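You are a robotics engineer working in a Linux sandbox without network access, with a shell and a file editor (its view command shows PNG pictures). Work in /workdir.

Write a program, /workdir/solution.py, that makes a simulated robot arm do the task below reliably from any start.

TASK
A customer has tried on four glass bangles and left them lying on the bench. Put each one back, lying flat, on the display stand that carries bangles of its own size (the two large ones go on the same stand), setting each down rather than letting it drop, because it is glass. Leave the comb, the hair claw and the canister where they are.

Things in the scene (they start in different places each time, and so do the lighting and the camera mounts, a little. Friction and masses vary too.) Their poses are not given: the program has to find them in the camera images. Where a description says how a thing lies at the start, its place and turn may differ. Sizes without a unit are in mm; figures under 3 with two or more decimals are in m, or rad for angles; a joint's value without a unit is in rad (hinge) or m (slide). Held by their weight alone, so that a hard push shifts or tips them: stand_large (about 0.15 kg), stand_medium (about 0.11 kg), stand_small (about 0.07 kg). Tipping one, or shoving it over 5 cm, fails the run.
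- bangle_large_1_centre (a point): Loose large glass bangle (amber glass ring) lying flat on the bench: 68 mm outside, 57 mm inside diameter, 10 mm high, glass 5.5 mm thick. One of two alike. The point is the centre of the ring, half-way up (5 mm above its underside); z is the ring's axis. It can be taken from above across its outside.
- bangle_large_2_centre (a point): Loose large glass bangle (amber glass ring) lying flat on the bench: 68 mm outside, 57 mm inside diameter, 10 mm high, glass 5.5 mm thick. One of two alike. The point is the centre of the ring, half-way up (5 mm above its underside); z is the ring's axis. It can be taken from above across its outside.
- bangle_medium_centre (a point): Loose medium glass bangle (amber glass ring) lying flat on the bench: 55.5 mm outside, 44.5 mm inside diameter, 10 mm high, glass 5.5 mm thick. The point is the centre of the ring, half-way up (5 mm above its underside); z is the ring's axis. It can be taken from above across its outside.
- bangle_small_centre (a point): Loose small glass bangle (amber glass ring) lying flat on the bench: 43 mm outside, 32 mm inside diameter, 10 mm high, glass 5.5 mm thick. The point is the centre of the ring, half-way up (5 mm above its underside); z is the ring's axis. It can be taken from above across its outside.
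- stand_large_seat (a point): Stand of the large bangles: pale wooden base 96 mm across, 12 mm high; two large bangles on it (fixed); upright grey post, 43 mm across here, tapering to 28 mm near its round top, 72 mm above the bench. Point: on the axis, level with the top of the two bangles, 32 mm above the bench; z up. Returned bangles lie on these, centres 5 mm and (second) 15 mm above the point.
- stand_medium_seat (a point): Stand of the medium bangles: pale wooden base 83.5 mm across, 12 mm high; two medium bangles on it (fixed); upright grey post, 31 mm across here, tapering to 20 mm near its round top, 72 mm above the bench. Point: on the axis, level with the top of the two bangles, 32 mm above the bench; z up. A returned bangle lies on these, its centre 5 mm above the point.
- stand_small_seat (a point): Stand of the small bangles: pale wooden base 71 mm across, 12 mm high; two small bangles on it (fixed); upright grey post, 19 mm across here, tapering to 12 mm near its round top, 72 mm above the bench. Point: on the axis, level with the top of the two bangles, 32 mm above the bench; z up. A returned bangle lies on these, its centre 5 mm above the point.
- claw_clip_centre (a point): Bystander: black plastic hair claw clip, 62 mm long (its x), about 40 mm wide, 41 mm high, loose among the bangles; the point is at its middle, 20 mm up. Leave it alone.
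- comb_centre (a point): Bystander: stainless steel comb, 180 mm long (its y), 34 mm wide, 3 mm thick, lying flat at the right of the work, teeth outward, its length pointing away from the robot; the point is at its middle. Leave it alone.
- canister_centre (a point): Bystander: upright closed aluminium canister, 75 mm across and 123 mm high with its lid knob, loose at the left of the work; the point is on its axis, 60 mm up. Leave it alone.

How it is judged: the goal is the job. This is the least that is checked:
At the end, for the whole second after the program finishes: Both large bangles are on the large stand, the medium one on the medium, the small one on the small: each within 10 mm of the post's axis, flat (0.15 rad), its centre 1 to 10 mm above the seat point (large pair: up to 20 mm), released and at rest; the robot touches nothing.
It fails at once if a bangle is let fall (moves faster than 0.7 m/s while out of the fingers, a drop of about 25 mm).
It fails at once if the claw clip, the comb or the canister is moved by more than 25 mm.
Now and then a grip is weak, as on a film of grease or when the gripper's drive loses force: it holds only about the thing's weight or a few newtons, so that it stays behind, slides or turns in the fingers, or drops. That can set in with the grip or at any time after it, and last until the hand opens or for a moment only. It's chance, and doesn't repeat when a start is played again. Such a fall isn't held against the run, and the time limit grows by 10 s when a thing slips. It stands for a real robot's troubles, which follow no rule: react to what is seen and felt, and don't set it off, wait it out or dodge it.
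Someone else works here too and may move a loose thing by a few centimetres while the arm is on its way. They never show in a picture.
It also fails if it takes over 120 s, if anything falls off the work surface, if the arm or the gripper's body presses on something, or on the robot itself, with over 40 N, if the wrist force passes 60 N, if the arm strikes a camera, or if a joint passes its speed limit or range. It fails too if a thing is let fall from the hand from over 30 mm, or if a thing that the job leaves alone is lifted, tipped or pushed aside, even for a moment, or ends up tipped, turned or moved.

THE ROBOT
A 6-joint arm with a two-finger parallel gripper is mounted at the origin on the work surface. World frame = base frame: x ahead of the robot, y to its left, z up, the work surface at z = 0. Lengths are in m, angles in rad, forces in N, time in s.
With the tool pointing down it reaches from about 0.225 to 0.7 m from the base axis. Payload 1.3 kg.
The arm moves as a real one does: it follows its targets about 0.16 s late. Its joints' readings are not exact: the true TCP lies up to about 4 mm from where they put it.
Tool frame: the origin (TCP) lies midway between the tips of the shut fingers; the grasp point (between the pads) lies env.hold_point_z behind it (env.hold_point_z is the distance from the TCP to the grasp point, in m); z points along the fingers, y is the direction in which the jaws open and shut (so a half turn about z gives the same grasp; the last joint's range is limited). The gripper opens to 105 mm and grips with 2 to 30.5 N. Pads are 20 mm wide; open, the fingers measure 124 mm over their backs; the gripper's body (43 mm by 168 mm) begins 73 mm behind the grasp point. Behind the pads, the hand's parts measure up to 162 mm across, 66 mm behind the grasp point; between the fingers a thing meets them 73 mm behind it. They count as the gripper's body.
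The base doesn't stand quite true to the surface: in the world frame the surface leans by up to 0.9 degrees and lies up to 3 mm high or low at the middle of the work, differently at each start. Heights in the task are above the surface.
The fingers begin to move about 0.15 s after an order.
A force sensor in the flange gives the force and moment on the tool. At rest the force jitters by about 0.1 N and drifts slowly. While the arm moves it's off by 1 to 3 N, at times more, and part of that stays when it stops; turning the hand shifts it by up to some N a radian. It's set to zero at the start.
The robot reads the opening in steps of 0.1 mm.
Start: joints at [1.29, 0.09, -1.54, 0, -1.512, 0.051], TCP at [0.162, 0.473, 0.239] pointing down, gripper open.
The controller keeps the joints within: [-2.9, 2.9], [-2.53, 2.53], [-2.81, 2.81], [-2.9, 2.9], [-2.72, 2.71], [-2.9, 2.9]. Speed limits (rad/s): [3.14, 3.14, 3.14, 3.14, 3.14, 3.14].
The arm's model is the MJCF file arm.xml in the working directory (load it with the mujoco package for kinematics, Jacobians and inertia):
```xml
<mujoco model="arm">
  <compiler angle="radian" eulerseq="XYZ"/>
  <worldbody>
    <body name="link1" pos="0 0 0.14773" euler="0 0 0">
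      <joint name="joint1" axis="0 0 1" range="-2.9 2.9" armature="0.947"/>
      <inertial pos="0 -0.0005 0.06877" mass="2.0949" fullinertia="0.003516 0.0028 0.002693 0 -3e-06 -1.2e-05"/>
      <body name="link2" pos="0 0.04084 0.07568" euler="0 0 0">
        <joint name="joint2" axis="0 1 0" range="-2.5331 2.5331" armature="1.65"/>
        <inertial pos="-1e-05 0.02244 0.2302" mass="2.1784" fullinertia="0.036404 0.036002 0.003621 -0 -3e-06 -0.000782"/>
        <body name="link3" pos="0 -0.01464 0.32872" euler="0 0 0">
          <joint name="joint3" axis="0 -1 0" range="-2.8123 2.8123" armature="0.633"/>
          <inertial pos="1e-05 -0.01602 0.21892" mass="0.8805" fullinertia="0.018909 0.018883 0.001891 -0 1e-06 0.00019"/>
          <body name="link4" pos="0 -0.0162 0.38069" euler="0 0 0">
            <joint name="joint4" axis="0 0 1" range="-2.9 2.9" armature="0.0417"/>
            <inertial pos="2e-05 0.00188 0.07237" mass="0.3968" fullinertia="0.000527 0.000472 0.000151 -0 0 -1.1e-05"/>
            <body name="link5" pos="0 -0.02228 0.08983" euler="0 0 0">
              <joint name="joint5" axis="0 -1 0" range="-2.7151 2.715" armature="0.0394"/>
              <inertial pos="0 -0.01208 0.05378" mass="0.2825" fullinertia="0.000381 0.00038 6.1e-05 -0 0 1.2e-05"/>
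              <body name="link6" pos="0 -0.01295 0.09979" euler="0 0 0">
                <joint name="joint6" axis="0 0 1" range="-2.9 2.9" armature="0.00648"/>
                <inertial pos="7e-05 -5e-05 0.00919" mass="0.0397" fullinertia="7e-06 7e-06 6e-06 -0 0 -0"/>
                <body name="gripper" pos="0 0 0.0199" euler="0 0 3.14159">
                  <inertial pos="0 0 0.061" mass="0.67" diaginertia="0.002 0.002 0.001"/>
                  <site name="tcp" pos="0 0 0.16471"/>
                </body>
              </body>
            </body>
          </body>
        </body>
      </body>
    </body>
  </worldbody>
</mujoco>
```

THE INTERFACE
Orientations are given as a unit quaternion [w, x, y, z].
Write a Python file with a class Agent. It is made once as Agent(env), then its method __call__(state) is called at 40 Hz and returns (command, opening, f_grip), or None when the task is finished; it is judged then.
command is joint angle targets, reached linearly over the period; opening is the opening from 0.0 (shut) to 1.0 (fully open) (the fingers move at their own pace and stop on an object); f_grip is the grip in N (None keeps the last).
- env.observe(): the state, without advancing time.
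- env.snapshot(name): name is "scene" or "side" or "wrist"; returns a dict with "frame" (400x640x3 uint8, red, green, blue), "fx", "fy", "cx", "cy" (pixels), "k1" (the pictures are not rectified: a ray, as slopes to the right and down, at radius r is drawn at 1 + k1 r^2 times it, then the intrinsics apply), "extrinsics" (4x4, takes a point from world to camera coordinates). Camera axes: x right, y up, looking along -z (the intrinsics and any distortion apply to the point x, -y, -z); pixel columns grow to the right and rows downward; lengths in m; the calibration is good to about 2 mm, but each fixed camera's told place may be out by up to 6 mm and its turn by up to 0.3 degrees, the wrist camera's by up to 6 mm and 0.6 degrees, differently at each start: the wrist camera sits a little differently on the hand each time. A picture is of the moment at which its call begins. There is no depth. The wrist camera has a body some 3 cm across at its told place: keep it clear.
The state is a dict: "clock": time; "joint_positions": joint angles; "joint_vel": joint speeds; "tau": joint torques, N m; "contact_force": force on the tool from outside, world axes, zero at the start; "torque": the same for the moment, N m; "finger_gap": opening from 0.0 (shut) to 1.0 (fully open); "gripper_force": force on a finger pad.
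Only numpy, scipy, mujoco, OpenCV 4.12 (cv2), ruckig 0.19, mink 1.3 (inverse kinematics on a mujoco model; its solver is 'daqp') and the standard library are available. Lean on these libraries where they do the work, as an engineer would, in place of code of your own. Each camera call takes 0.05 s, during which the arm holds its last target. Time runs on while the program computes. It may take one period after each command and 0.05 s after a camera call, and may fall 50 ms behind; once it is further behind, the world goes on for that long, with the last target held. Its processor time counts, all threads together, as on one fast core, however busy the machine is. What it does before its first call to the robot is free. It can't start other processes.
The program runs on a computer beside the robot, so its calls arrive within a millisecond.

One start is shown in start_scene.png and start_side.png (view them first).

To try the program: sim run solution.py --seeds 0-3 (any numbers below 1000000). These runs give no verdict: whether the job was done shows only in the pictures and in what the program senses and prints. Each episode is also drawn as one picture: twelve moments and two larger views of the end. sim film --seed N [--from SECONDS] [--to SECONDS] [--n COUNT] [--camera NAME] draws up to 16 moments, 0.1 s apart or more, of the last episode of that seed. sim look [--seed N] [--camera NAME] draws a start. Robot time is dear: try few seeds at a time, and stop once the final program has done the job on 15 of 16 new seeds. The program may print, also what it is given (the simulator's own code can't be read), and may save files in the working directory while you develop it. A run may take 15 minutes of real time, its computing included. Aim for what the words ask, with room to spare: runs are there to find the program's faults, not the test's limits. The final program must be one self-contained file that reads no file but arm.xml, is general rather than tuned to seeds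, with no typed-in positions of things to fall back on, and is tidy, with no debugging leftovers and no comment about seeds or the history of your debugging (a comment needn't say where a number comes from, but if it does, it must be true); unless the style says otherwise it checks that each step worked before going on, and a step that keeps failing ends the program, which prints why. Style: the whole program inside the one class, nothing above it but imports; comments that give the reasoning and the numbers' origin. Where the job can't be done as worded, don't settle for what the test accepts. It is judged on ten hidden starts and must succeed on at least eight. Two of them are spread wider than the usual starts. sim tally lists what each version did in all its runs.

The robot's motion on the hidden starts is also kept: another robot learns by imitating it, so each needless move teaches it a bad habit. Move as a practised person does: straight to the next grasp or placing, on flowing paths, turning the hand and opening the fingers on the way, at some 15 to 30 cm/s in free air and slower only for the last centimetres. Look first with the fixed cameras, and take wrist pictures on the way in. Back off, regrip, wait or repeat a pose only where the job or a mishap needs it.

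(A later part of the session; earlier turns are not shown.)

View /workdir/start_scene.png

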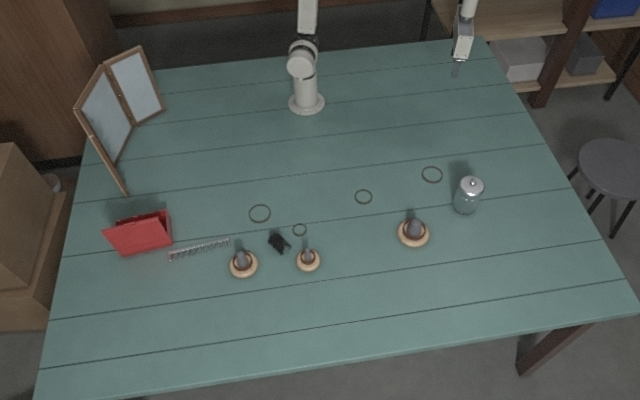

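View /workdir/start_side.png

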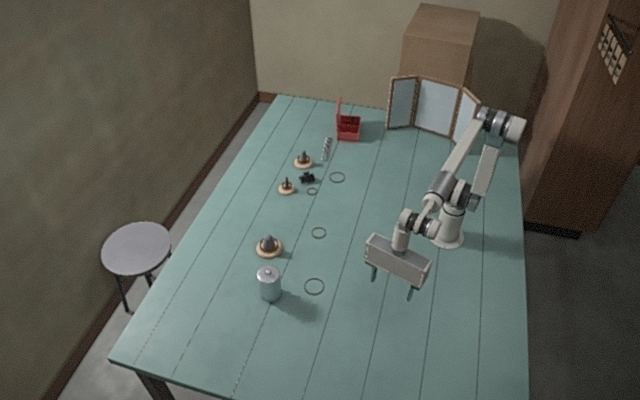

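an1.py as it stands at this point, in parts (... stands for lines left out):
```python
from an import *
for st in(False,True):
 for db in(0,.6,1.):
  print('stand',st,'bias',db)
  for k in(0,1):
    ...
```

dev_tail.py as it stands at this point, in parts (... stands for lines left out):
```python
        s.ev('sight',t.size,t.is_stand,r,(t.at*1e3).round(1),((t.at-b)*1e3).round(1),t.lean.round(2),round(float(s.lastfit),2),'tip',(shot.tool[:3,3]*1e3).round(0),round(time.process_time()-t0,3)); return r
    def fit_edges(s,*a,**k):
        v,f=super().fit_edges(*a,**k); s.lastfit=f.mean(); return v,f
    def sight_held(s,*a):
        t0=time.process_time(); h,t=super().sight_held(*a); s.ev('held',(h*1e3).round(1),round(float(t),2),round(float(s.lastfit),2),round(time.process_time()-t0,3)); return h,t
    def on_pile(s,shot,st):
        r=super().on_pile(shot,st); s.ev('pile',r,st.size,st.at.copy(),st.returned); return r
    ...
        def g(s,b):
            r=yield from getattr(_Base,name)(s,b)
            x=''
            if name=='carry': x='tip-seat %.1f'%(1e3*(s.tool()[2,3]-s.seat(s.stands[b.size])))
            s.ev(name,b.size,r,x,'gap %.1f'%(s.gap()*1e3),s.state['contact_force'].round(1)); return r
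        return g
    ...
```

```bash
cd /workdir; python - <<'E'
from ed import *
sub('''        return self.project(shot, centre + radius * outward + edge * axis)
''','''        pixels = self.project(shot, centre + radius * outward + edge * axis)
        # Edges are found 0.7 pixel inside the outline: with that, heights agree from near and far.
        return pixels - 0.7 * self.normals(pixels)
''')
E
cat > an2.py <<'E'
from an import *
for k in(0,1):
  for s,t,v in shots(k):
    if v[0]=='grasp':size=v[1];first=True
    if v[0]=='held' and first:
      first=False;R=a.SIZES[size][0];im=a.glassiness(s)
      h=a.sight_held(s,NS(radius=R),v[1]/1e3,0.)
      x,f=a.fit_edges(im,lambda x:a.rim(s,s.tool[:3,3]+s.tool[:3,:3]@x,np.zeros(2),R),v[1]/1e3,.001,(4,2))
      print(size,h[0]*1e3,round(h[1],3),x*1e3,f.mean())
for k in(0,1):
  for s,t,v in shots(k):
    if v[0]=='pile':
      R=a.SIZES[v[2]][0];im=a.glassiness(s);o=[]
      eye=np.linalg.inv(s.extrinsics)[:3,3]
      for lev in(0,1):
        c=v[3]+[0,0,.028+(v[4]+.5+lev)*.01]
        i0=int(round(-np.arctan2(*(c-eye)[1::-1])/(2*np.pi)*72));idx=(i0+np.arange(-21,22))%72
        x,f=a.fit_edges(im,lambda x:a.rim(s,x,np.zeros(2),R)[idx],c,.001,(5,3,2));o+=[((x-c)*1e3).round(1),round(f.mean(),2)]
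      print(v[2],*o)
E
python an2.py
```

```text
medium [ 1.0445  0.     -3.662 ] -0.041 [ 0.4841  0.2707 -2.2821] 0.9722222222222222
small [ 1.0354  0.     -3.7196] -0.057 [ 0.1992  0.3451 -1.9334] 0.9861111111111112
large [ 0.4524  0.     -4.1476] -0.03 [ 0.0747  0.1584 -3.0745] 0.9166666666666666
large [ 0.9115  0.     -4.2971] -0.032 [ 0.4038  0.2045 -2.9467] 0.9305555555555556
medium [ 0.4457  0.     -3.8823] -0.041 [-0.106   0.2259 -2.4975] 0.875
large [ 1.0712  0.     -4.1867] -0.021 [ 0.8214  0.0814 -3.4949] 0.9583333333333334
small [ 1.5616  0.     -3.9439] -0.052 [ 0.7717  0.3096 -2.2693] 0.9444444444444444
large [ 0.3764  0.     -3.665 ] -0.028 [-0.0495  0.242  -2.5213] 0.9722222222222222
medium [0.7 0.6 0.9] 0.79 [ 0.4  0.1 -7.1] 0.42
small [1.9 1.2 1.9] 0.74 [-0.  -7.6 -9.4] 0.19
large [0.6 0.6 1.6] 0.91 [ 0.6  0.7 -8.3] 0.91
large [1.6 1.1 1. ] 1.0 [ 1.6  1.1 -9. ] 1.0
medium [1.2 0.1 0.7] 0.84 [ 0.9  3.9 -3.5] 0.56
large [1.4 0.4 1.2] 0.93 [ 1.2  4.9 -2.8] 0.6
small [2.  1.3 2.1] 0.81 [ 0.5 -3.4 -6.2] 0.19
large [1.3 0.4 0.2] 1.0 [ 1.3  0.5 -9.7] 1.0
```

```bash
cd /workdir; python tr.py 0 10.0 12.3 6; for e in 0.0045 0.005; do sed -i -E "s/\(0.003 if is_stand else 0.00[0-9]+\)/(0.003 if is_stand else $e)/" solution.py; echo $e; python an2.py; sed -i 's/for db in(0,.6,1.)/for db in(0,)/; s/for st in(False,True)/for st in(False,)/; /^print(.pile/,$d' an1.py; python an1.py; done
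```

```text
10.10 [ 536.9 -133.7    3.4    1.2] [ 538.1 -133.6    3.9] v0 [-1.4 -0.9  6.1] 42.7 12.7
10.25 [ 537.  -133.6   19.4    1.2] [ 538.  -133.6    3.9] v2 [ 0.9 -1.2  4.6] 42.7 13.1
10.40 [ 543.4 -128.8   48.6    1.2] [ 532.3 -132.4   10.3] v111 [-0.9  1.2 -1.5] 42.7 12.0
10.55 [ 564.8 -112.7   78.2    1.2] [ 538.7 -129.1   37.7] v222 [-0.4 -0.2  0.2] 42.7 12.0
10.70 [596.4 -88.9  96.6   1.2] [ 559.3 -115.8   70.4] v316 [ 0.4 -1.   2. ] 42.7 12.0
10.85 [628.8 -64.6  98.9   1.2] [590.4 -94.1  93.5] v281 [-1.4 -0.9 -0.8] 42.7 12.0
11.00 [661.2 -40.2  98.9   1.2] [622.1 -70.   99.1] v266 [-0.6 -0.1 -1.3] 42.7 12.0
11.20 [697.3 -13.6  96.4   1.2] [664.6 -37.8  99.4] v241 [-2.1  1.2 -1.5] 42.7 12.0
11.35 [707.5  -7.4  88.9   1.2] [691.4 -18.3  97.2] v183 [-1.   0.8  0.1] 42.9 2.9
11.55 [704.5  -3.4  88.3   1.2] [704.7  -7.7  88.3] v40 [-0.2  0.5 -0.6] 42.3 12.0
11.70 [704.   -2.9  76.3   1.2] [705.1  -4.5  87.2] v27 [-0.1 -0.3  0.2] 42.3 12.0
11.90 [703.8  -3.2  43.5   1.2] [705.4  -3.2  74.4] v103 [ 0.9 -0.3  0.4] 42.3 12.0
12.05 [703.8  -3.2  34.1   1.2] [704.2  -3.2  50.1] v168 [-0.5  0.6 -1.6] 42.3 12.0
12.20 [703.8  -3.2  41.2   1.2] [705.3  -3.2  41.6] v7 [-1.5  0.3 12.3] 42.4 12.0
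0.0045
medium [ 0.8837  0.     -3.3467] -0.061 [ 0.0634  0.3196 -1.3369] 0.9166666666666666
small [ 0.6579  0.     -3.0567] -0.079 [-0.4763  0.4266 -0.635 ] 0.875
large [ 0.2109  0.     -3.6269] -0.041 [-0.3105  0.2081 -2.1954] 0.7916666666666666
large [ 0.5329  0.     -3.4837] -0.037 [ 0.1501  0.2724 -2.2181] 0.8888888888888888
medium [ 0.2139  0.     -3.4451] -0.059 [-0.6223  0.2754 -1.4357] 0.8611111111111112
large [ 0.8771  0.     -3.7678] -0.033 [ 0.5132  0.0954 -2.7698] 0.9583333333333334
small [ 1.1646  0.     -3.2119] -0.074 [ 0.2558  0.3356 -1.1701] 0.9027777777777778
large [ 0.1982  0.     -3.2743] -0.041 [-0.342   0.25   -1.7565] 0.9027777777777778
medium [0.7 0.8 0.6] 0.79 [  0.5  -0.8 -10.9] 0.74
small [1.9 1.4 1.6] 0.74 [-0.  -7.  -9.2] 0.19
large [0.6 0.7 1.2] 0.91 [ 0.6  0.8 -8.8] 0.91
large [1.6 1.1 0.5] 1.0 [ 1.6  1.1 -9.4] 1.0
medium [1.2 0.2 0.3] 0.84 [ 0.8  3.8 -4.1] 0.56
large [1.4 0.5 0.9] 0.93 [ 1.4  0.4 -9.2] 0.95
small [2.  1.5 1.9] 0.81 [ 0.8 -1.5 -5. ] 0.23
large [ 1.3  0.4 -0.2] 1.0 [  1.3   0.5 -10.2] 1.0
stand False bias 0
97:4.5 93:5.2 43:5.0 | 67:2.5 94:3.2 93:4.9 73:5.5 27:5.2 | 97:7.1 98:7.8 93:9.0 43:8.3 | 99:8.3 88:9.2 36:8.9 |
238:0.6 234:0.5 178:1.4 113:2.4 89:5.6 48:5.5 | 93:6.2 90:7.5 40:7.0 | 89:3.8 43:3.7 | 93:2.6 90:4.1 38:3.6 |
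0.005
medium [ 0.6046  0.     -2.8846] -0.08 [-0.288   0.3656 -0.4714] 0.8194444444444444
small [ 0.5145  0.     -2.8325] -0.109 [-1.1382  0.4785  0.6955] 0.8333333333333334
large [-0.1516  0.     -2.9136] -0.048 [-0.6751  0.2749 -1.3148] 0.8194444444444444
large [ 0.2142  0.     -2.8359] -0.047 [-0.0664  0.3182 -1.4796] 0.7916666666666666
medium [-0.0636  0.     -2.9445] -0.075 [-1.0636  0.2887 -0.4233] 0.7916666666666666
large [ 0.6957  0.     -3.3867] -0.048 [ 0.198   0.0746 -1.8985] 0.8333333333333334
small [ 0.7907  0.     -2.5487] -0.096 [-0.4444  0.3605  0.1928] 0.8472222222222222
large [-0.0403  0.     -2.7777] -0.052 [-0.7433  0.2881 -0.816 ] 0.8888888888888888
medium [0.7 0.7 0. ] 0.79 [ -1.1  -7.4 -13.4] 0.28
small [1.9 1.4 1.2] 0.74 [  0.6  -7.7 -10.8] 0.19
large [0.6 0.8 0.7] 0.91 [-0.2  3.6 -3.9] 0.33
large [1.6 1.2 0.1] 1.0 [ 1.6  1.2 -9.9] 1.0
medium [ 1.2  0.  -0.3] 0.84 [ 0.9  3.6 -5. ] 0.56
large [1.4 0.4 0.2] 0.93 [ 0.8  5.9 -2. ] 0.53
small [2.1 1.6 1.5] 0.81 [ 0.7  0.  -3.6] 0.16
large [ 1.3  0.6 -0.6] 1.0 [ 0.3  4.2 -3.6] 0.26
stand False bias 0
97:3.0 93:4.1 43:4.1 | 67:-0.3 94:0.4 93:3.3 73:4.6 27:3.7 | 97:4.7 98:6.5 93:8.3 43:7.4 | 99:7.1 88:8.4 36:8.1 |
238:-3.8 234:-3.5 178:-1.6 113:-0.1 89:4.6 48:4.5 | 93:5.0 90:6.7 40:6.2 | 89:2.5 43:2.4 | 93:1.4 90:3.4 38:2.8 |
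```

```bash
cd /workdir; for c in "0.003 0.7" "0.003 0.4" "0.0033 0.5"; do set -- $c; sed -i -E "s/\(0.003 if is_stand else 0.00[0-9]+\)/(0.003 if is_stand else $1)/; s/return pixels - 0\.[0-9] /return pixels - $2 /" solution.py; echo $c; python an2.py | head -8; python an1.py; done
```

```text
0.003 0.7
medium [ 1.5412  0.     -4.5894] -0.01 [ 1.3926  0.0864 -4.2692] 0.9861111111111112
small [ 1.7062  0.     -4.8909] -0.009 [ 1.49    0.1429 -4.4247] 1.0
large [ 0.7313  0.     -4.7603] -0.003 [ 0.66    0.0329 -4.6082] 0.9583333333333334
large [ 1.2003  0.     -4.9017] -0.005 [ 1.0989  0.1057 -4.6162] 0.9583333333333334
medium [ 0.9311  0.     -4.7533] -0.009 [ 0.7074  0.1823 -4.2979] 0.9166666666666666
large [ 1.3675  0.     -4.8319] 0.008 [ 1.4532  0.0065 -5.046 ] 0.9583333333333334
small [ 2.0511  0.     -4.7907] 0.0 [ 1.9508  0.0983 -4.6103] 0.9583333333333334
large [ 0.6667  0.     -4.297 ] -0.002 [ 0.6213  0.1713 -4.1908] 1.0
stand False bias 0
97:8.8 93:8.3 43:7.6 | 67:9.5 94:10.0 93:9.3 73:8.8 27:8.6 | 97:12.0 98:11.4 93:11.1 43:10.5 | 99:11.8 88:11.5 36:11.1 |
238:11.6 234:11.7 178:9.6 113:8.5 89:8.5 48:7.8 | 93:9.8 90:9.7 40:9.2 | 89:7.5 43:6.8 | 93:6.1 90:6.1 38:5.8 |
0.003 0.4
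medium [ 1.2887  0.     -4.173 ] -0.013 [ 1.0471  0.1563 -3.6368] 0.9861111111111112
small [ 1.4549  0.     -4.5189] -0.018 [ 1.0157  0.2312 -3.6232] 1.0
large [ 0.5209  0.     -4.4622] -0.007 [ 0.4131  0.08   -4.159 ] 0.9583333333333334
large [ 0.985   0.     -4.5282] -0.007 [ 0.8329  0.1627 -4.1345] 0.9583333333333334
medium [ 0.6627  0.     -4.3225] -0.011 [ 0.3853  0.2165 -3.7301] 0.9166666666666666
large [ 1.1293  0.     -4.415 ] 0.007 [ 1.1808  0.0376 -4.5514] 0.9583333333333334
small [ 1.7526  0.     -4.3116] -0.005 [ 1.5089  0.1479 -3.8427] 0.9583333333333334
large [ 0.4523  0.     -3.9667] -0.006 [ 0.3363  0.1996 -3.6673] 1.0
stand False bias 0
97:7.0 93:6.8 43:6.7 | 67:8.0 94:7.9 93:7.4 73:7.3 27:7.6 | 97:10.7 98:10.1 93:10.0 43:9.8 | 99:10.6 88:10.4 36:10.5 |
238:7.3 234:7.6 178:6.8 113:7.1 89:7.2 48:6.8 | 93:8.8 90:8.5 40:8.4 | 89:5.7 43:5.8 | 93:4.9 90:5.0 38:5.1 |
0.0033 0.5
medium [ 1.2477  0.     -4.0644] -0.021 [ 0.8907  0.1902 -3.2662] 0.9861111111111112
small [ 1.3627  0.     -4.3099] -0.028 [ 0.8056  0.2702 -3.1962] 1.0
large [ 0.4858  0.     -4.3331] -0.013 [ 0.3274  0.0899 -3.8654] 0.9583333333333334
large [ 0.9307  0.     -4.3688] -0.012 [ 0.6762  0.1728 -3.751 ] 0.9583333333333334
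medium [ 0.6275  0.     -4.2384] -0.021 [ 0.2191  0.2272 -3.346 ] 0.9305555555555556
large [ 1.0892  0.     -4.3027] -0.001 [ 1.0488  0.0619 -4.2124] 0.9583333333333334
small [ 1.7072  0.     -4.2024] -0.019 [ 1.2962  0.2058 -3.4017] 0.9722222222222222
large [ 0.527   0.     -4.0661] -0.015 [ 0.2459  0.2123 -3.3794] 1.0
stand False bias 0
97:6.8 93:6.7 43:6.4 | 67:7.3 94:7.4 93:7.2 73:7.1 27:7.2 | 97:10.4 98:9.8 93:9.9 43:9.6 | 99:10.4 88:10.3 36:10.2 |
238:6.8 234:6.6 178:5.9 113:6.5 89:7.0 48:6.7 | 93:8.4 90:8.4 40:8.2 | 89:5.5 43:5.5 | 93:4.6 90:5.0 38:4.9 |
```

```bash
cd /workdir; python - <<'E'
from ed import *
rep('    def rim(','    @staticmethod\n    def glassiness','''    def rim(self, shot, centre, lean, radius):
        """The outer outline of a bangle or base, clockwise in the picture from the world's x axis.

        Seen at a slant, the outline runs along the upper edge on the far side and the lower edge
        on the near side. Two figures were fitted so that heights agree from near and far: the
        rounded edges lie 3 mm from the middle, and are found 0.4 pixel inside their true place.
        """
        axis = np.r_[lean, 1.0] / np.sqrt(1 + np.dot(lean, lean))
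        first = np.array([axis[2], 0.0, -axis[0]]) / np.hypot(axis[2], axis[0])
        angles = -np.linspace(0, 2 * np.pi, 72, endpoint=False)[:, None]
        outward = np.cos(angles) * first + np.sin(angles) * np.cross(axis, first)
        rays = centre + radius * outward - self.eye(shot)
        slant = (rays * outward).sum(1, keepdims=True) / -(rays @ axis)[:, None]
        pixels = self.project(shot, centre + radius * outward + 0.003 * slant / np.hypot(slant, 0.12) * axis)
        return pixels - 0.4 * self.normals(pixels)

    @staticmethod
    def eye(shot):
        return -shot.extrinsics[:3, 3] @ shot.extrinsics[:3, :3]

''')
sub("self.rim(shot, v, thing.lean, thing.radius, thing.is_stand)","self.rim(shot, v, thing.lean, thing.radius)")
sub("self.bench = values[2] - (self.BASE_HEIGHT if thing.is_stand else self.BANGLE_HEIGHT) / 2","self.bench = values[2] - thing.rim_height")
rep('    def new_thing','    def survey','''    def new_thing(self, size, is_stand):
        """at is the middle of the rim of a bangle or of a stand's base, lean the slope of its axis.
        held and tilt are a gripped bangle's centre in the tool frame and its turn between the pads."""
        height = self.BASE_RIM if is_stand else self.BANGLE_HEIGHT / 2
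        return SimpleNamespace(identity=object(), size=size, is_stand=is_stand, radius=self.SIZES[size][is_stand],
                               rim_height=height, at=np.array([0.0, 0.0, height]), lean=np.zeros(2),
                               fallen=False, held=np.zeros(3), tilt=0.0, returned=0)

''')
sub("    FULL_GAP = 0.105\n","    FULL_GAP = 0.105\n    BASE_RIM = 0.004    # the middle of a base's outline: its upper edge is rounded (found by touch)\n")
sub("    TIP_HEIGHT = 0.003  # at the grasp: clear of the bench, with the pads on the upper glass","    TIP_HEIGHT = 0.0035  # at the grasp; the fingertips were measured to touch the bench at 1.5 mm")
sub('''        return (stand.at[2] - self.BASE_HEIGHT / 2 + self.SEAT_HEIGHT
                + (stand.returned + 0.5) * self.BANGLE_HEIGHT)''','''        return stand.at[2] - self.BASE_RIM + self.SEAT_HEIGHT + (stand.returned + 0.5) * self.BANGLE_HEIGHT''')
rep('    def sight_held','        def outline(values):\n            centre','''    def sight_held(self, shot, bangle):
        """Update how the bangle sits in the fingers: a weak grip lets it slide or turn."""
''')
s=open('solution.py').read();i=s.index('        image, scale = self.glassiness(shot)')
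open('solution.py','w').write(s[:i]+'''        image = self.glassiness(shot)
        for tilt, windows in [(bangle.tilt, (4, 2))] + [(t, (12, 5, 2)) for t in (0.0, -0.3, 0.3, -0.6, 0.6)]:
            values, fits = self.fit_edges(image, outline, [bangle.held[0], bangle.held[2], tilt],
                                          [0.001, 0.001, 0.03], windows)
            if fits.mean() > 0.7:
                bangle.held, bangle.tilt = np.array([values[0], 0.0, values[1]]), values[2]
                return

    def on_pile(self, shot, stand):
        """Whether the pile is one bangle higher than counted so far.

        Only the side away from the camera tells: there the top bangle makes the pile's outline,
        and its apparent size gives its height.
        """
        seat = np.r_[stand.at[:2], self.seat(stand)]
        away = seat - self.eye(shot)
        far = (round(-np.arctan2(away[1], away[0]) / (2 * np.pi) * 72) + np.arange(-21, 22)) % 72
        image = self.glassiness(shot)
        for dx, dy in ((0, 0), (0.004, 0), (-0.004, 0), (0, 0.004), (0, -0.004)):
            top, fits = self.fit_edges(image, lambda v: self.rim(shot, v, np.zeros(2), self.SIZES[stand.size][0])[far],
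                                       seat + [dx, dy, 0], 0.001, (5, 3, 2))
            if fits.mean() > 0.65 and abs(top[2] - seat[2]) < 0.004:
                return True
        return False
''')
rep('    def put_back','    def holds','''    def put_back(self, bangle):
        """One attempt. Returns None, or what went wrong; so does each of its steps."""
        return ((yield from self.reach(bangle)) or (yield from self.grasp(bangle))
                or (yield from self.carry(bangle)) or (yield from self.release(bangle)))

    def reach(self, bangle):
        """Bring the open fingers down around the bangle, following it with the wrist camera."""
        gap = self.open_gap(bangle)
        obstacles = self.obstacles(bangle)
        yaw = self.choose_yaw(bangle, gap, obstacles)
        seen, misses, unloaded = False, 0, self.lift_force()
        while True:
            tip = self.tool()[:3, 3]
            if tip[2] > self.bench + self.POST_HEIGHT or self.gap() < gap:
                self.opening = gap / self.FULL_GAP
            height = tip[2] - bangle.at[2]
            if height > 0.012 and self.worth_a_look(bangle):
                shot = yield from self.wrist_picture()
                before = bangle.at
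                seen = self.sight(shot, bangle)
                misses = 0 if seen else misses + 1
                if misses > 4:
                    return "it is not where it was seen"
                moved = np.linalg.norm(bangle.at[:2] - before[:2]) > 0.02
                if seen and (height > 0.055 or moved):
                    self.update_clutter(shot, bangle)
                    obstacles = self.obstacles(bangle)
                    if moved or bangle.fallen or self.crowding(bangle, [yaw], gap, obstacles)[0] > 0.5:
                        yaw = self.choose_yaw(bangle, gap, obstacles, yaw)
            goal = np.r_[bangle.at[:2], bangle.at[2] - bangle.rim_height + self.TIP_HEIGHT, yaw]
            self.steer(goal, seen, gap, obstacles, creep=0.03, creep_from=0.003)
            yield self.step()
            if tip[2] > goal[2] + 0.05:
                unloaded = self.lift_force()
            elif self.lift_force() - unloaded > 5.0:
                # Low enough to grip, the fingertips have only met the bench a little early.
                self.yield_to_contact()
                return None if tip[2] < goal[2] + 0.003 else "the fingers met something beside it"
            # The fingers start 0.15 s after their order, by when the arm has covered the rest.
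            if seen and np.linalg.norm(tip - goal[:3]) < 0.004 and abs(self.pose()[2] - goal[2]) < 3e-4:
                return None
            if self.resting(2.0):
                return "the hand could not get down to it"

    def grasp(self, bangle):
        """Close on the bangle and check the width and the force of the grip."""
        # Aim well inside the glass, so that a lost bangle shows as a shrinking gap, but not so far
        # that empty fingers would then close on the post.
        self.opening, self.grip = (2 * bangle.radius - 0.014) / self.FULL_GAP, self.GRIP
        firm = 0
        for _ in range(24):
            yield self.step()
            firm = firm + 1 if self.holds(bangle) and self.state["gripper_force"] > self.GRIP / 2 else 0
            if firm == 2:
                bangle.held, bangle.tilt = np.array([0.0, 0.0, self.tool()[2, 3] - bangle.at[2]]), 0.0
                return None
        if not self.holds(bangle):
            return "the fingers missed it"
        yield from self.let_go(bangle)
        return "the grip is weak"

    def carry(self, bangle):
        """Take the bangle to its stand, down over the post and on until it touches the pile."""
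        stand = self.stands[bangle.size]
        gap = self.open_gap(bangle)
        yaw = self.choose_yaw(stand, gap, self.obstacles(bangle, stand))
        obstacles = self.obstacles(bangle)
        seen, misses, knocks, forces = False, 0, 0, []
        while True:
            tool = self.tool()
            centre = tool[:3, 3] + tool[:3, :3] @ bangle.held
            bangle.at = np.r_[centre[:2], self.bench + bangle.rim_height]   # where it would fall
            if not self.holds(bangle):
                return "it slipped from the fingers"
            height = centre[2] - self.seat(stand)
            over = np.linalg.norm(centre[:2] - stand.at[:2]) < 0.015

            # The force reading wanders by a newton or two, so contact is a rise over its recent level.
            forces.append(self.lift_force())
            push = min(forces[-2:]) - np.median(forces[-20:])
            if over and seen:
                # In a weak grip the bangle gives way unfelt; then the height alone has to tell.
                if height < 0.012 and push > (1.5 if height < 0.004 else 3.0) or height < -0.0025:
                    self.yield_to_contact()
                    return None
                if height < 0.002 and self.resting(0.4):
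                    return None
                if push > 4.0:      # on the post: unconfirming the stand lifts the hand for a new look
                    self.yield_to_contact()
                    seen, knocks, forces = False, knocks + 1, []
                    self.next_look = self.state["clock"] + 0.8
            if knocks > 2 or self.resting(2.0):
                raise RuntimeError(f"the {bangle.size} bangle does not go over its post")

            if height > 0.03 and self.worth_a_look(stand):
                shot = yield from self.wrist_picture()
                self.sight_held(shot, bangle)
                if self.sight(shot, stand):
                    seen, obstacles = True, self.obstacles(bangle)
                elif over and not seen:
                    misses += 1
                    if misses > 4:
                        raise RuntimeError(f"the {stand.size} stand is not where it was seen")

            # The goal lies 3 mm below the seat, so that the bangle is sure to touch. The tool's z
            # points down: a bangle that hangs low needs the hand that much higher.
            goal = np.r_[stand.at[:2] - bangle.held[0] * np.array([np.cos(yaw), np.sin(yaw)]),
                         self.seat(stand) + bangle.held[2] - 0.003, yaw]
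            droop = bangle.radius * abs(np.sin(bangle.tilt))
            self.steer(goal, seen, gap, obstacles, creep=self.CREEP, creep_from=0.008 + droop,
                       load=bangle.radius, hang=max(bangle.held[2] + bangle.rim_height + droop, 0.0))
            if abs(bangle.tilt) > 0.1 and over and height < droop + 0.008:
                self.grip = 3.0     # lets the pile swivel a crooked bangle level
            yield self.step()

    def release(self, bangle):
        """Open the fingers and, as the hand starts up, check that the bangle lies on the pile."""
        yield from self.let_go(bangle)
        self.head_up()
        for _ in range(2):
            yield self.step()
        shot = yield from self.wrist_picture()
        if not self.on_pile(shot, self.stands[bangle.size]):
            return "it is not seen lying on its stand"
        self.tick_off(bangle)
        return None

    def let_go(self, bangle):
        self.opening = self.open_gap(bangle) / self.FULL_GAP
        for _ in range(40):
            yield self.step()
            if self.gap() > 2 * bangle.radius + 0.002:
                return
        raise RuntimeError("the fingers do not open")

    def tick_off(self, bangle):
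        self.bangles.remove(bangle)
        self.stands[bangle.size].returned += 1

    def recover(self, bangle):
        """After a mishap, get clear and find out where the bangle is now."""
        stand = self.stands[bangle.size]
        at_post = np.linalg.norm(bangle.at[:2] - stand.at[:2]) < 0.02
        self.halt()
        self.opening = self.open_gap(bangle) / self.FULL_GAP
        bangle.fallen = True
        yield from self.rise()
        for retreated in (False, True):
            shot = yield from self.wrist_picture()
            if self.find_again(bangle, [shot]):
                return
            if self.sight(shot, stand) and self.on_pile(shot, stand):
                return self.tick_off(bangle)
            if self.find_again(bangle, self.fixed_pictures()):
                return
            if not retreated:
                yield from self.rise(0.25)      # the hand hides less, and its camera sees more
        if not at_post:
            raise RuntimeError(f"the {bangle.size} bangle is nowhere to be seen")
        print(f"{bangle.size} bangle: last at its post and nowhere on the bench, so taken to be on it")
        self.tick_off(bangle)

    def open_gap(self, bangle):
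        return 2 * (bangle.radius + self.JAW_ROOM)

''')
rep('    def halt(','    # ------------------------------------------------------------------ clearance','''    def halt(self):
        """Brake to a stop along the present course."""
        for planner in (self.across, self.upward):
            now = planner.now
            velocity, limit = np.array(now.current_velocity), np.array(now.max_acceleration)
            braking = np.max(np.abs(velocity) / limit + limit / np.array(now.max_jerk))
            now.target_position = list(now.current_position + velocity * braking / 2)
            now.target_velocity = [0.0] * len(velocity)
        self.last_moved = self.state["clock"]

    def aim_height(self, height, speed, arrival=0.0):
        now = self.upward.now
        now.target_position, now.max_velocity, now.target_velocity = [height], [speed], [arrival]

    def yield_to_contact(self):
        """The command runs ahead of the arm: take back the part that would only add pressure."""
        now = self.upward.now
        now.current_position = [max(self.pose()[2], self.tool()[2, 3] - 0.0003)]
        now.current_velocity = now.current_acceleration = [0.0]
        self.aim_height(now.current_position[0], self.CLIMB)

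    def head_up(self, height=CRUISE):
        self.aim_height(max(self.bench + height, self.pose()[2]), self.CLIMB)
        self.last_moved = self.state["clock"]

    def rise(self, height=CRUISE):
        self.head_up(height)
        while not self.resting(0.15):
            yield self.step()

    def steer(self, goal, confirmed, gap, obstacles, creep, creep_from, load=0.0, hang=0.0):
        """Aim the planners along an arch that ends straight down on the goal.

        The hand stays above whatever lies under the rest of its path and sinks as the goal nears.
        It goes all the way down only when it is lined up with a goal the wrist camera has confirmed,
        and covers the last creep_from at the speed creep. load is the radius of a held bangle, hang
        how far that reaches below the fingertips.
        """
        pose = self.pose()
        way = goal - pose
        distance = np.linalg.norm(way[:2])
        off = distance + 0.05 * abs(way[3])     # the fingers are some 5 cm from the axis
        if confirmed and off < 0.007:
            if -way[2] > creep_from + 0.0005:
                self.aim_height(goal[2] + creep_from, self.CLIMB, -creep)
            else:
                self.aim_height(goal[2], creep)
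        else:
            along = np.linspace(0, 1, 2 + int(off / 0.02))
            floor = self.floor(pose + along[:, None] * way, gap, load, obstacles) + hang
            hover = goal[2] + (0.02 if confirmed else 0.06) + 1.2 * off
            height = max(floor.max(), min(hover, self.bench + self.CRUISE + hang))
            speed = self.CLIMB
            if height < pose[2] and distance > 0.1:     # spread a long descent over the way
                speed = np.clip(self.SPEED * (pose[2] - height) / (distance - 0.09), 0.02, speed)
            self.aim_height(height, speed)
            # In its first 0.18 s a sideways move covers 5 mm, well within the floor's margin,
            # so it may start that long before the hand is high enough.
            soon = pose[2] + 0.18 * max(self.upward.now.current_velocity[0], 0.0)
            if soon < max(floor[along * off < 0.045].max(), min(height, self.bench + 0.045)) - 0.003:
                return
        if not np.allclose(self.across.now.target_position, goal[[0, 1, 3]], 0, 1e-6):
            share = np.abs(way[:2]).max() / distance if distance > 0.01 else 1.0
            self.across.now.max_velocity = [self.SPEED * share] * 2 + [self.TURN]
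            # A move is planned with gentle braking, which leaves some in reserve for corrections.
            under_way = np.linalg.norm(self.across.now.current_velocity[:2]) > 0.02 and distance < 0.09
            self.across.now.max_acceleration = [0.9 if under_way else 0.6] * 2 + [3.0]
            self.across.now.target_position = list(goal[[0, 1, 3]])

''')
rep('    def in_view','        view = Simple','''    def worth_a_look(self, thing):
        """Whether a wrist picture is due and would show nearly all of the thing's rim, from near."""
        if self.state["clock"] < self.next_look or np.linalg.norm(self.tool()[:2, 3] - thing.at[:2]) > 0.14:
            return False
''')
sub("        # The lowest quarter of the picture is left out","        # The lowest strip of the picture is left out")
sub("        self.advance()\n        return shot","        self.advance()\n        self.next_look = self.state[\"clock\"] + 0.28\n        return shot")
sub("        self.state = None\n","        self.state = self.wrist = None\n        self.next_look = self.last_moved = 0.0\n")
sub("acceleration=[0.7, 0.7, 3.0]","acceleration=[0.6, 0.6, 3.0]")
sub("def sight_held(s,*a):\n        t0=time.process_time(); h,t=super().sight_held(*a);","def sight_held(s,sh,b):\n        t0=time.process_time(); super().sight_held(sh,b); h,t=b.held,b.tilt;",'dev_tail.py')
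sub("; return h,t","",'dev_tail.py')
sub("x='tip-seat %.1f'%(1e3*(s.tool()[2,3]-s.seat(s.stands[b.size])))","T=s.tool();x='h %.1f'%(1e3*(T[2,3]-b.held[2]-s.seat(s.stands[b.size])))+' xy %s'%((T[:3,3]+T[:3,:3]@b.held-s.stands[b.size].at)[:2]*1e3).round(1)",'dev_tail.py')
E
bash go.sh 2-5; python ev.py 2 3 4 5 | grep -v "^[0-9.]* held.* -\?0.0[0-9]* 0.[89]" | cut -c1-130
```

```text
seed 2: ran (24.51 s, 0.43 s of it while the program computed)
  peaks (forces smoothed over 0.04 s; joint_speed as a share of its limit): {'wrist_N': 4.96, 'joint_speed': 0.33}; upsets: ['bangle_large_1 was moved 19 mm at 9.5 s']
  printed:
    log d/r1799225599119578066.pkl
    All four bangles are on their stands.
seed 3: ran (26.99 s, 1.19 s of it while the program computed)
  peaks (forces smoothed over 0.04 s; joint_speed as a share of its limit): {'wrist_N': 3.6, 'joint_speed': 0.4}; upsets: ['bangle_large_1 was moved 25 mm at 2.3 s']
  printed:
    log d/r1799225599196817637.pkl
    large bangle: it is not seen lying on its stand
    large bangle: last at its post and nowhere on the bench, so taken to be on it
    All four bangles are on their stands.
seed 4: ran (25.15 s, 0.45 s of it while the program computed)
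  peaks (forces smoothed over 0.04 s; joint_speed as a share of its limit): {'wrist_N': 3.99, 'joint_speed': 0.32}
  printed:
    log d/r1799225599432915875.pkl
    All four bangles are on their stands.
seed 5: ran (27.76 s, 0.48 s of it while the program computed)
  peaks (forces smoothed over 0.04 s; joint_speed as a share of its limit): {'wrist_N': 4.93, 'joint_speed': 0.45}
  printed:
    log d/r1799225599158719848.pkl
    large bangle: it slipped from the fingers
    All four bangles are on their stands.
seed 2 drawn, picture: /workdir/pics/film_19_2.png
seed 3 drawn, picture: /workdir/pics/film_19_3.png
seed 4 drawn, picture: /workdir/pics/film_19_4.png
seed 5 drawn, picture: /workdir/pics/film_19_5.png
4 run
== 2
0.00 yaw small False 1.24 0.0
1.68 sight small False True [409.6 254.8   4.8] [ 5.6 -7.2 -0.2] [0. 0.] 1.0 tip [310. 347. 120.] 0.028
2.01 sight small False True [410.  255.1   4.5] [ 0.4  0.4 -0.3] [0. 0.] 0.97 tip [373. 288.  95.] 0.025
2.33 sight small False True [409.3 256.8   5.5] [-0.7  1.7  1. ] [0. 0.] 1.0 tip [411. 258.  60.] 0.018
2.96 reach small None  gap 59.0 [-0.1 -0.4 -0.5]
3.26 grasp small None  gap 42.7 [ 0.6 -1.   0.4]
3.26 yaw small True 1.24 0.0
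4.51 sight small True True [643.8  80.8   6.3] [-3.8  0.   2.5] [0. 0.] 0.69 tip [545. 158. 100.] 0.02
4.83 sight small True True [644.3  81.4   5.9] [ 0.5  0.6 -0.4] [0. 0.] 0.64 tip [614. 108. 100.] 0.02
5.16 sight small True True [643.7  82.1   5.1] [-0.6  0.7 -0.8] [0. 0.] 0.75 tip [642.  83.  83.] 0.02
5.96 carry small None h 0.9 xy [0.5 0.2] gap 42.7 [-0.9  0.2  3.5]
6.23 pile True small [0.6437 0.0821 0.0051] 0
6.23 release small None  gap 56.5 [ 0.7 -0.4  0.3]
6.23 yaw medium False 1.24 0.0
7.21 sight medium False True [470.5   6.2   2.2] [-5.1  1.4 -2.6] [0. 0.] 0.82 tip [551.  39.  99.] 0.02
7.53 sight medium False True [472.4   6.5   3.4] [1.9 0.4 1.1] [0. 0.] 1.0 tip [488.  11.  95.] 0.02
7.86 sight medium False True [472.9   6.4   3.2] [ 0.5 -0.2 -0.2] [0. 0.] 1.0 tip [476.   7.  47.] 0.016
8.28 reach medium None  gap 71.5 [-0.3 -0.6  0.1]
8.58 grasp medium None  gap 55.3 [ 0.4 -0.7  0.6]
8.58 yaw medium True 1.24 0.0
10.03 sight medium True False [ 541.6 -247.2    3.8] [0. 0. 0.] [0. 0.] 0.54 tip [ 527. -198.   98.] 0.02
10.36 sight medium True True [ 535.2 -246.4    2. ] [-6.4  0.9 -1.8] [0. 0.] 0.81 tip [ 539. -244.   96.] 0.024
10.68 sight medium True True [ 535.2 -246.2    2. ] [ 0.   0.2 -0. ] [0. 0.] 0.83 tip [ 541. -248.   89.] 0.016
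11.71 carry medium None h 0.2 xy [ 0.4 -0.1] gap 55.4 [-0.2 -0.7  3.9]
11.98 pile True medium [ 0.5352 -0.2462  0.002 ] 0
11.98 release medium None  gap 69.0 [ 0.6 -0.5  0.7]
11.98 yaw large False 1.24 0.0
12.63 sight large False True [ 400.8 -207.1    1.8] [11.2 -7.9 -3. ] [0. 0.] 1.0 tip [ 515. -240.   94.] 0.016
12.96 sight large False True [ 400.8 -208.2    1.6] [-0.  -1.  -0.2] [0. 0.] 1.0 tip [ 442. -218.   93.] 0.014
13.28 sight large False True [ 401.7 -208.7    2. ] [ 0.9 -0.5  0.4] [0. 0.] 1.0 tip [ 406. -210.   51.] 0.016
13.86 reach large None  gap 84.0 [ 0.6 -1.1 -0.3]
14.16 grasp large None  gap 68.1 [ 0.2 -0.1  0.1]
14.16 yaw large True 1.24 0.0
16.31 sight large True True [641.9 202.1   8.5] [-1.7  3.4  4.7] [0. 0.] 0.99 tip [611. 141.  97.] 0.02
16.63 sight large True True [640.9 201.9   6.9] [-1.  -0.3 -1.6] [0. 0.] 0.88 tip [639. 192.  93.] 0.024
17.53 carry large None h 1.1 xy [0.4 0.1] gap 68.1 [ 0.2 -0.4  2.7]
17.81 pile True large [0.6409 0.2019 0.0069] 0
17.81 release large None  gap 81.6 [-0.5 -0.3  0.2]
17.81 yaw large False 1.24 0.0
18.61 sight large False True [511.1 154.3   4.5] [-4.5  1.5 -0.3] [0. 0.] 0.88 tip [590. 184. 100.] 0.024
18.93 sight large False True [512.7 154.3   4.9] [1.7 0.  0.4] [0. 0.] 1.0 tip [528. 161.  97.] 0.016
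19.26 sight large False True [513.3 154.3   5. ] [ 0.6 -0.   0.1] [0. 0.] 1.0 tip [516. 157.  50.] 0.016
19.81 reach large None  gap 84.0 [ 0.2 -0.  -0.1]
20.11 grasp large None  gap 68.1 [ 0.1  0.  -0.5]
20.11 yaw large True 1.24 0.0
20.86 sight large True True [641.9 200.6   8. ] [ 1.1 -1.3  1.1] [0. 0.] 0.69 tip [536. 162.  86.] 0.024
21.18 sight large True True [641.7 201.8   8.9] [-0.3  1.2  0.9] [0. 0.] 0.72 tip [605. 186. 102.] 0.024
21.51 sight large True True [640.7 201.6   6.8] [-0.9 -0.2 -2.1] [0. 0.] 0.69 tip [641. 198.  86.] 0.036
22.31 carry large None h 0.3 xy [0.3 0.1] gap 68.1 [ 0.1 -0.1  3.1]
22.58 pile True large [0.6407 0.2016 0.0068] 1
22.58 release large None  gap 81.6 [ 0.3 -1.1 -0.2]
== 3
0.00 yaw small False 1.24 0.0
2.59 sight small False True [520.6 203.3   5.4] [-1.4  3.3  0.4] [0. 0.] 1.0 tip [415. 278. 111.] 0.024
2.92 sight small False True [521.5 203.5   4.7] [ 0.9  0.2 -0.7] [0. 0.] 1.0 tip [485. 228.  96.] 0.027
3.24 sight small False True [521.8 203.8   4.5] [ 0.3  0.3 -0.2] [0. 0.] 1.0 tip [521. 204.  60.] 0.022
3.69 reach small None  gap 59.0 [-0.7 -0.7 -1.2]
3.99 grasp small None  gap 42.5 [-0.2  0.3 -0.3]
3.99 yaw small True 1.24 0.0
4.67 sight small True True [634.4 237.2   5.1] [ 1.9 -2.1  0.8] [0. 0.] 0.83 tip [539. 210.  73.] 0.02
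4.99 sight small True True [633.5 238.3   6.3] [-0.9  1.1  1.2] [0. 0.] 0.9 tip [604. 229. 101.] 0.024
5.32 sight small True True [633.5 238.5   5.7] [-0.1  0.2 -0.6] [0. 0.] 0.79 tip [632. 237.  84.] 0.016
6.12 carry small None h 1.4 xy [0.4 0.1] gap 42.5 [-0.4  0.2  2.5]
6.39 pile True small [0.6335 0.2385 0.0057] 0
6.39 release small None  gap 56.5 [ 0.1  0.4 -0.6]
6.39 yaw medium False 0.61 0.0
7.09 sight medium False True [484.3 308.4   4.1] [ 1.7  3.1 -1.3] [0. 0.] 1.0 tip [604. 258.  99.] 0.016
7.42 sight medium False True [484.4 307.5   4.2] [ 0.1 -0.9  0.1] [0. 0.] 0.93 tip [530. 284.  98.] 0.02
7.74 sight medium False True [484.2 306.9   4. ] [-0.2 -0.6 -0.2] [0. 0.] 1.0 tip [490. 308.  78.] 0.016
8.07 sight medium False True [484.2 306.7   4.1] [ 0.  -0.3  0.2] [0. 0.] 1.0 tip [487. 309.  22.] 0.012
8.32 reach medium None  gap 71.5 [ 0.5 -2.  -0.3]
8.62 grasp medium None  gap 55.2 [ 0.4 -1.  -0.6]
8.62 yaw medium True 0.61 0.0
10.79 sight medium True True [ 647.6 -210.     3.7] [-1.  -3.3 -0.7] [0. 0.] 0.71 tip [609. -85. 101.] 0.016
11.12 sight medium True True [ 648.5 -209.5    3.7] [ 0.9  0.6 -0. ] [0. 0.] 0.79 tip [ 634. -168.  101.] 0.012
11.44 sight medium True True [ 649.  -209.1    4. ] [0.5 0.4 0.3] [0. 0.] 0.89 tip [ 646. -208.   86.] 0.02
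12.37 carry medium None h 0.8 xy [ 0.3 -0.4] gap 55.2 [-0.3 -1.7  2.2]
12.64 pile True medium [ 0.649  -0.2091  0.004 ] 0
12.64 release medium None  gap 69.0 [ 1.  -1.8 -1.2]
12.64 yaw large False 0.61 0.0
13.92 sight large False True [ 445.8 -340.1    2.4] [-0.7 -3.4 -3. ] [0. 0.] 1.0 tip [ 492. -310.   98.] 0.028
14.24 sight large False True [ 446.1 -340.8    2.4] [ 0.3 -0.7  0.1] [0. 0.] 1.0 tip [ 451. -337.   93.] 0.028
14.57 sight large False True [ 446.1 -341.     2.1] [-0.1 -0.2 -0.3] [0. 0.] 1.0 tip [ 448. -341.   42.] 0.025
14.94 reach large None  gap 84.0 [ 0.1 -1.3 -0.9]
15.24 grasp large None  gap 67.9 [ 0.1 -1.9  0.3]
15.24 yaw large True 0.61 0.0
17.07 sight large True True [713.6 -57.4   6. ] [ 3.  -2.6  1.7] [0. 0.] 1.0 tip [ 669. -102.   98.] 0.02
17.39 sight large True True [712.9 -56.8   5.7] [-0.7  0.6 -0.4] [0. 0.] 0.93 tip [708. -61.  94.] 0.016
17.97 carry large None h 6.1 xy [ 0.8 -0.1] gap 67.1 [ 0.2 -1.4  2.6]
18.24 pile False large [ 0.7129 -0.0568  0.0057] 0
18.24 release large it is not seen lying on its stand  gap 81.3 [ 1.2 -2.1  0.1]
18.89 sight large True True [712.9 -56.7   5.9] [-0.1  0.1  0.2] [0. 0.] 0.75 tip [713. -57.  96.] 0.024
18.89 pile False large [ 0.7129 -0.0567  0.0059] 0
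19.19 sight large True True [712.8 -56.8   5.6] [-0.1 -0.1 -0.3] [0. 0.] 0.75 tip [713. -57.  96.] 0.016
19.19 pile False large [ 0.7128 -0.0568  0.0056] 0
19.19 recover large None  gap 84.0 [ 0.1 -1.7 -1.3]
19.19 yaw large False 1.66 0.0
20.49 sight large False True [475.9 113.7   3.8] [-10.7  22.4  -1.5] [0. 0.] 1.0 tip [597.  21. 103.] 0.019
20.49 yaw large False 1.66 0.0
20.82 sight large False True [475.4 113.1   3.9] [-0.5 -0.6  0.1] [0. 0.] 1.0 tip [526.  65.  98.] 0.016
21.14 sight large False True [474.8 112.8   4.4] [-0.7 -0.2  0.5] [0. 0.] 1.0 tip [484. 109.  83.] 0.012
21.47 sight large False True [474.7 112.6   4.3] [-0.1 -0.2 -0.1] [0. 0.] 1.0 tip [479. 114.  29.] 0.028
21.79 reach large None  gap 84.0 [-0.4  0.3  0. ]
22.09 grasp large None  gap 67.7 [-0.6  0.2  0. ]
22.09 yaw large True 1.66 0.0
23.57 sight large True True [712.  -56.9   7. ] [-0.7 -0.1  1.4] [0. 0.] 0.58 tip [662. -20. 100.] 0.02
23.89 sight large True True [712.4 -56.4   6.6] [ 0.4  0.5 -0.4] [0. 0.] 0.79 tip [708. -53.  95.] 0.016
24.77 carry large None h 0.5 xy [0.6 0.1] gap 67.7 [-1.2 -0.2  1.5]
25.04 pile True large [ 0.7124 -0.0564  0.0066] 1
25.04 release large None  gap 81.5 [-0.6  1.3 -0.5]
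== 4
0.00 yaw large False 1.24 0.0
1.77 sight large False True [404.4 215.3  11.6] [12.4 -0.7  6.6] [0. 0.] 0.58 tip [306. 313. 117.] 0.029
2.10 sight large False True [406.  214.9  10.8] [ 1.6 -0.4 -0.8] [0. 0.] 0.92 tip [364. 249.  99.] 0.028
2.42 sight large False True [406.6 214.9  10.7] [ 0.6  0.  -0.1] [0. 0.] 1.0 tip [404. 218.  83.] 0.03
2.75 sight large False True [406.6 214.8  10.6] [-0.  -0.1 -0.1] [0. 0.] 1.0 tip [407. 216.  26.] 0.024
2.98 reach large None  gap 84.0 [ 1.1  0.9 -0.1]
3.27 grasp large None  gap 67.7 [0.4 0.3 1.3]
3.27 yaw large True 1.24 0.0
4.22 sight large True True [610.8 251.    5.8] [-1.7 -0.2 -4.8] [0. 0.] 0.85 tip [484. 229. 105.] 0.019
4.55 sight large True True [609.5 252.2   6.8] [-1.2  1.2  1.1] [0. 0.] 0.94 tip [568. 242. 104.] 0.024
4.88 sight large True True [609.4 252.6   7. ] [-0.1  0.3  0.1] [0. 0.] 0.88 tip [608. 250.  84.] 0.024
5.65 carry large None h 0.9 xy [0.5 0.2] gap 67.7 [0.4 0.4 2.6]
5.92 pile True large [0.6094 0.2526 0.007 ] 0
5.92 release large None  gap 81.5 [0.7 0.4 0.3]
5.92 yaw medium False 1.24 0.0
6.95 sight medium False True [502.5 107.7   9.2] [ 0.1  0.4 -2.4] [0. 0.] 1.0 tip [538. 156. 100.] 0.024
7.28 sight medium False True [503.1 107.3   8.9] [ 0.6 -0.4 -0.3] [0. 0.] 1.0 tip [507. 113.  97.] 0.012
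7.60 sight medium False True [503.  107.    8.7] [-0.  -0.3 -0.2] [0. 0.] 1.0 tip [505. 109.  46.] 0.012
7.97 reach medium None  gap 71.5 [ 0.6  1.  -0.4]
8.28 grasp medium None  gap 55.3 [1.3 1.4 0.8]
8.28 yaw medium True 1.24 0.02
10.32 sight medium True False [ 548.4 -322.7   10.6] [0. 0. 0.] [0. 0.] 0.46 tip [ 542. -264.  104.] 0.012
10.65 sight medium True True [ 546.2 -321.2    9.2] [-2.2  1.5 -1.4] [0. 0.] 0.85 tip [ 547. -317.  103.] 0.024
10.97 sight medium True True [ 546.2 -321.2    9.3] [0.  0.1 0. ] [0. 0.] 0.92 tip [ 549. -322.  100.] 0.023
12.03 carry medium None h -0.2 xy [ 0.3 -0.2] gap 55.3 [0.8 0.6 3.1]
12.30 pile True medium [ 0.5462 -0.3212  0.0093] 0
12.30 release medium None  gap 69.0 [1.2 0.1 0.1]
12.30 yaw small False 1.24 0.0
13.15 sight small False True [ 381.8 -210.8   10.1] [ 3.4  1.9 -1.5] [0. 0.] 1.0 tip [ 484. -283.  102.] 0.016
13.47 sight small False True [ 381.7 -211.6   10.5] [-0.1 -0.8  0.4] [0. 0.] 1.0 tip [ 414. -237.  101.] 0.012
13.80 sight small False True [ 381.5 -212.    10.6] [-0.2 -0.4  0.1] [0. 0.] 1.0 tip [ 385. -215.   61.] 0.023
14.38 reach small None  gap 59.0 [0.8 0.5 0.7]
14.68 grasp small None  gap 42.5 [1.  0.8 1.1]
14.68 yaw small True 1.24 0.0
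16.35 sight small True True [688.4   4.7   6.5] [-2.1 -0.6 -4.1] [0. 0.] 1.0 tip [613. -49. 105.] 0.025
16.68 sight small True True [687.6   5.3   7. ] [-0.7  0.6  0.6] [0. 0.] 0.83 tip [676.  -5. 102.] 0.024
17.85 carry small None h 0.1 xy [ 0.3 -0. ] gap 42.5 [0.3 0.8 3.3]
18.12 pile True small [0.6876 0.0053 0.007 ] 0
18.12 release small None  gap 56.5 [1.7 0.3 0.7]
18.12 yaw large False 1.24 0.0
18.82 sight large False True [573.4 -34.5  10. ] [-1.1  2.2 -1.6] [0. 0.] 0.85 tip [659.  -4. 100.] 0.024
19.15 sight large False True [573.5 -35.4  10.2] [ 0.1 -0.8  0.2] [0. 0.] 1.0 tip [595. -26.  97.] 0.028
19.48 sight large False True [573.5 -35.7  10. ] [-0.1 -0.3 -0.2] [0. 0.] 1.0 tip [578. -33.  52.] 0.02
19.90 reach large None  gap 84.0 [0.7 1.1 0.9]
20.20 grasp large None  gap 67.7 [0.9 0.9 0.5]
20.20 yaw large True 1.24 0.0
21.70 sight large True True [610.2 252.5   7. ] [ 0.8 -0.1  0.1] [0. 0.] 1.0 tip [602. 186. 106.] 0.021
22.02 sight large True True [609.5 252.6   7.4] [-0.7  0.2  0.3] [0. 0.] 0.83 tip [609. 244. 102.] 0.012
22.98 carry large None h 0.6 xy [0.3 0.1] gap 67.7 [ 0.9 -0.   3.2]
23.25 pile True large [0.6095 0.2526 0.0074] 1
23.25 release large None  gap 81.5 [0.9 0.2 1.3]
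== 5
0.00 yaw large False 1.24 0.0
2.01 sight large False True [493.7 252.3   8.5] [5.7 4.3 3.5] [0. 0.] 0.92 tip [378. 321. 113.] 0.028
2.33 sight large False True [494.4 253.    8.9] [0.7 0.7 0.4] [0. 0.] 1.0 tip [450. 275.  98.] 0.026
2.66 sight large False True [494.7 253.4   8.9] [0.4 0.4 0. ] [0. 0.] 1.0 tip [493. 254.  72.] 0.027
2.98 sight large False True [494.8 253.1   8.8] [ 0.  -0.3 -0.1] [0. 0.] 1.0 tip [495. 254.  19.] 0.016
3.31 reach large None  gap 84.0 [ 0.  -0.7  1.1]
3.61 grasp large None  gap 67.8 [ 0.4 -0.6 -0.4]
3.61 yaw large True 1.24 0.0
4.51 sight large True True [567.3 153.5   3.9] [-0.4 -0.7 -3.5] [0. 0.] 0.72 tip [514. 226. 101.] 0.017
4.83 sight large True True [567.7 155.6   5.8] [0.3 2.  1.9] [0. 0.] 0.86 tip [556. 167. 102.] 0.025
5.16 sight large True True [567.9 155.6   5.5] [ 0.2  0.  -0.3] [0. 0.] 0.79 tip [570. 155.  65.] 0.034
5.93 carry large None h 1.6 xy [0.5 0.1] gap 67.8 [-0.2 -0.5  4.4]
6.21 pile True large [0.5679 0.1556 0.0055] 0
6.21 release large None  gap 81.5 [ 0.3 -0.4  0.2]
6.21 yaw small False 1.24 0.0
6.91 sight small False True [530.2  63.6   5.4] [-1.5 -0.7 -3.1] [0. 0.] 1.0 tip [557. 126.  98.] 0.018
7.23 sight small False True [531.1  63.4   5.5] [ 0.9 -0.2  0.2] [0. 0.] 1.0 tip [536.  73.  94.] 0.012
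7.56 sight small False True [531.2  63.    5.3] [ 0.1 -0.4 -0.2] [0. 0.] 1.0 tip [533.  64.  45.] 0.028
7.93 reach small None  gap 59.0 [ 0.4 -0.5  0.1]
8.23 grasp small None  gap 42.5 [ 0.3 -0.1  1.3]
8.23 yaw small True 1.24 0.0
9.88 sight small True False [ 649.7 -265.7    7.5] [0. 0. 0.] [0. 0.] 0.54 tip [ 622. -191.  101.] 0.028
10.21 sight small True True [ 646.3 -265.7   -0. ] [-3.5  0.  -7.5] [0. 0.] 0.82 tip [ 644. -255.  100.] 0.02
10.53 sight small True True [ 646.4 -265.4    0.3] [0.1 0.3 0.3] [0. 0.] 0.86 tip [ 649. -266.   96.] 0.021
11.48 carry small None h 1.4 xy [ 0.3 -0. ] gap 42.5 [0.3 0.  2.8]
11.76 pile True small [ 0.6464 -0.2654  0.0003] 0
11.76 release small None  gap 56.5 [-0.2 -0.5  0.2]
11.76 yaw medium False 1.87 0.02
12.53 sight medium False True [ 502.4 -345.4   -0. ] [-5.3  0.3 -8.5] [0. 0.] 0.65 tip [ 602. -297.   93.] 0.032
12.86 sight medium False True [ 503.2 -346.3    0.2] [ 0.8 -0.9  0.3] [0. 0.] 1.0 tip [ 531. -329.   90.] 0.024
13.18 sight medium False True [ 503.5 -346.7    0.4] [ 0.3 -0.4  0.2] [0. 0.] 1.0 tip [ 507. -348.   48.] 0.017
13.73 reach medium None  gap 71.5 [-1.2 -2.7 -0.3]
14.03 grasp medium None  gap 55.2 [-0.9 -2.   1. ]
14.03 yaw medium True 1.87 0.0
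15.81 sight medium True True [648.5   2.7   4.4] [-1.2  0.4 -3.1] [0. 0.] 1.0 tip [610. -79.  97.] 0.028
16.13 sight medium True True [647.5   3.3   4.1] [-1.   0.6 -0.3] [0. 0.] 1.0 tip [638. -13.  97.] 0.024
16.46 sight medium True True [647.4   3.2   3.7] [-0.1 -0.1 -0.3] [0. 0.] 0.83 tip [650.   2.  67.] 0.024
17.11 carry medium None h 1.3 xy [ 0.4 -0. ] gap 55.2 [-2.  -2.1  3.6]
17.38 pile True medium [0.6474 0.0032 0.0037] 0
17.38 release medium None  gap 69.0 [-1.8 -1.4  0.6]
17.38 yaw large False 1.87 0.0
18.58 sight large False True [ 504.  -214.9    3.8] [-5.7  0.8 -4.7] [0. 0.] 0.86 tip [ 559. -139.   97.] 0.028
18.91 sight large False True [ 504.6 -216.1    3.3] [ 0.6 -1.2 -0.4] [0. 0.] 1.0 tip [ 518. -202.   93.] 0.027
19.23 sight large False True [ 504.8 -216.4    3.2] [ 0.2 -0.3 -0.2] [0. 0.] 1.0 tip [ 506. -216.   44.] 0.012
19.61 reach large None  gap 84.0 [-0.9 -1.6  0.3]
19.91 grasp large None  gap 67.7 [-1.  -1.9  1.7]
19.91 yaw large True 1.87 0.0
20.28 carry large it slipped from the fingers h -37.0 xy [ -67.5 -370.4] gap 61.9 [-1.9 -2.2 -2.2]
21.16 recover large None  gap 84.0 [-0.6 -2.2  0.6]
21.16 yaw large False 1.87 0.0
21.48 sight large False True [ 497.  -216.5    3.4] [-1.   1.5  0.2] [0. 0.] 1.0 tip [ 506. -211.   92.] 0.012
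21.48 yaw large False 1.87 0.0
21.81 sight large False True [ 497.1 -216.8    3.3] [ 0.  -0.2 -0.1] [0. 0.] 1.0 tip [ 498. -217.   63.] 0.02
21.81 yaw large False 1.87 0.0
22.13 sight large False True [ 497.1 -216.9    3.1] [ 0.  -0.1 -0.2] [0. 0.] 1.0 tip [ 496. -217.   15.] 0.016
22.31 reach large None  gap 84.0 [-1.1 -1.4  0.4]
22.61 grasp large None  gap 67.7 [-1.6 -1.8  0.9]
22.61 yaw large True 1.87 0.0
24.43 sight large True True [568.3 155.5   6.2] [ 0.4 -0.1  0.8] [0. 0.] 0.99 tip [555.  90.  98.] 0.024
24.76 sight large True True [567.6 155.8   6. ] [-0.7  0.4 -0.2] [0. 0.] 0.96 tip [566. 147.  95.] 0.024
25.56 carry large None h 1.3 xy [0.4 0.1] gap 67.7 [-1.8 -1.9  2.6]
25.83 pile True large [0.5676 0.1558 0.006 ] 1
25.83 release large None  gap 81.5 [-2.1 -2.2  0.6]
```

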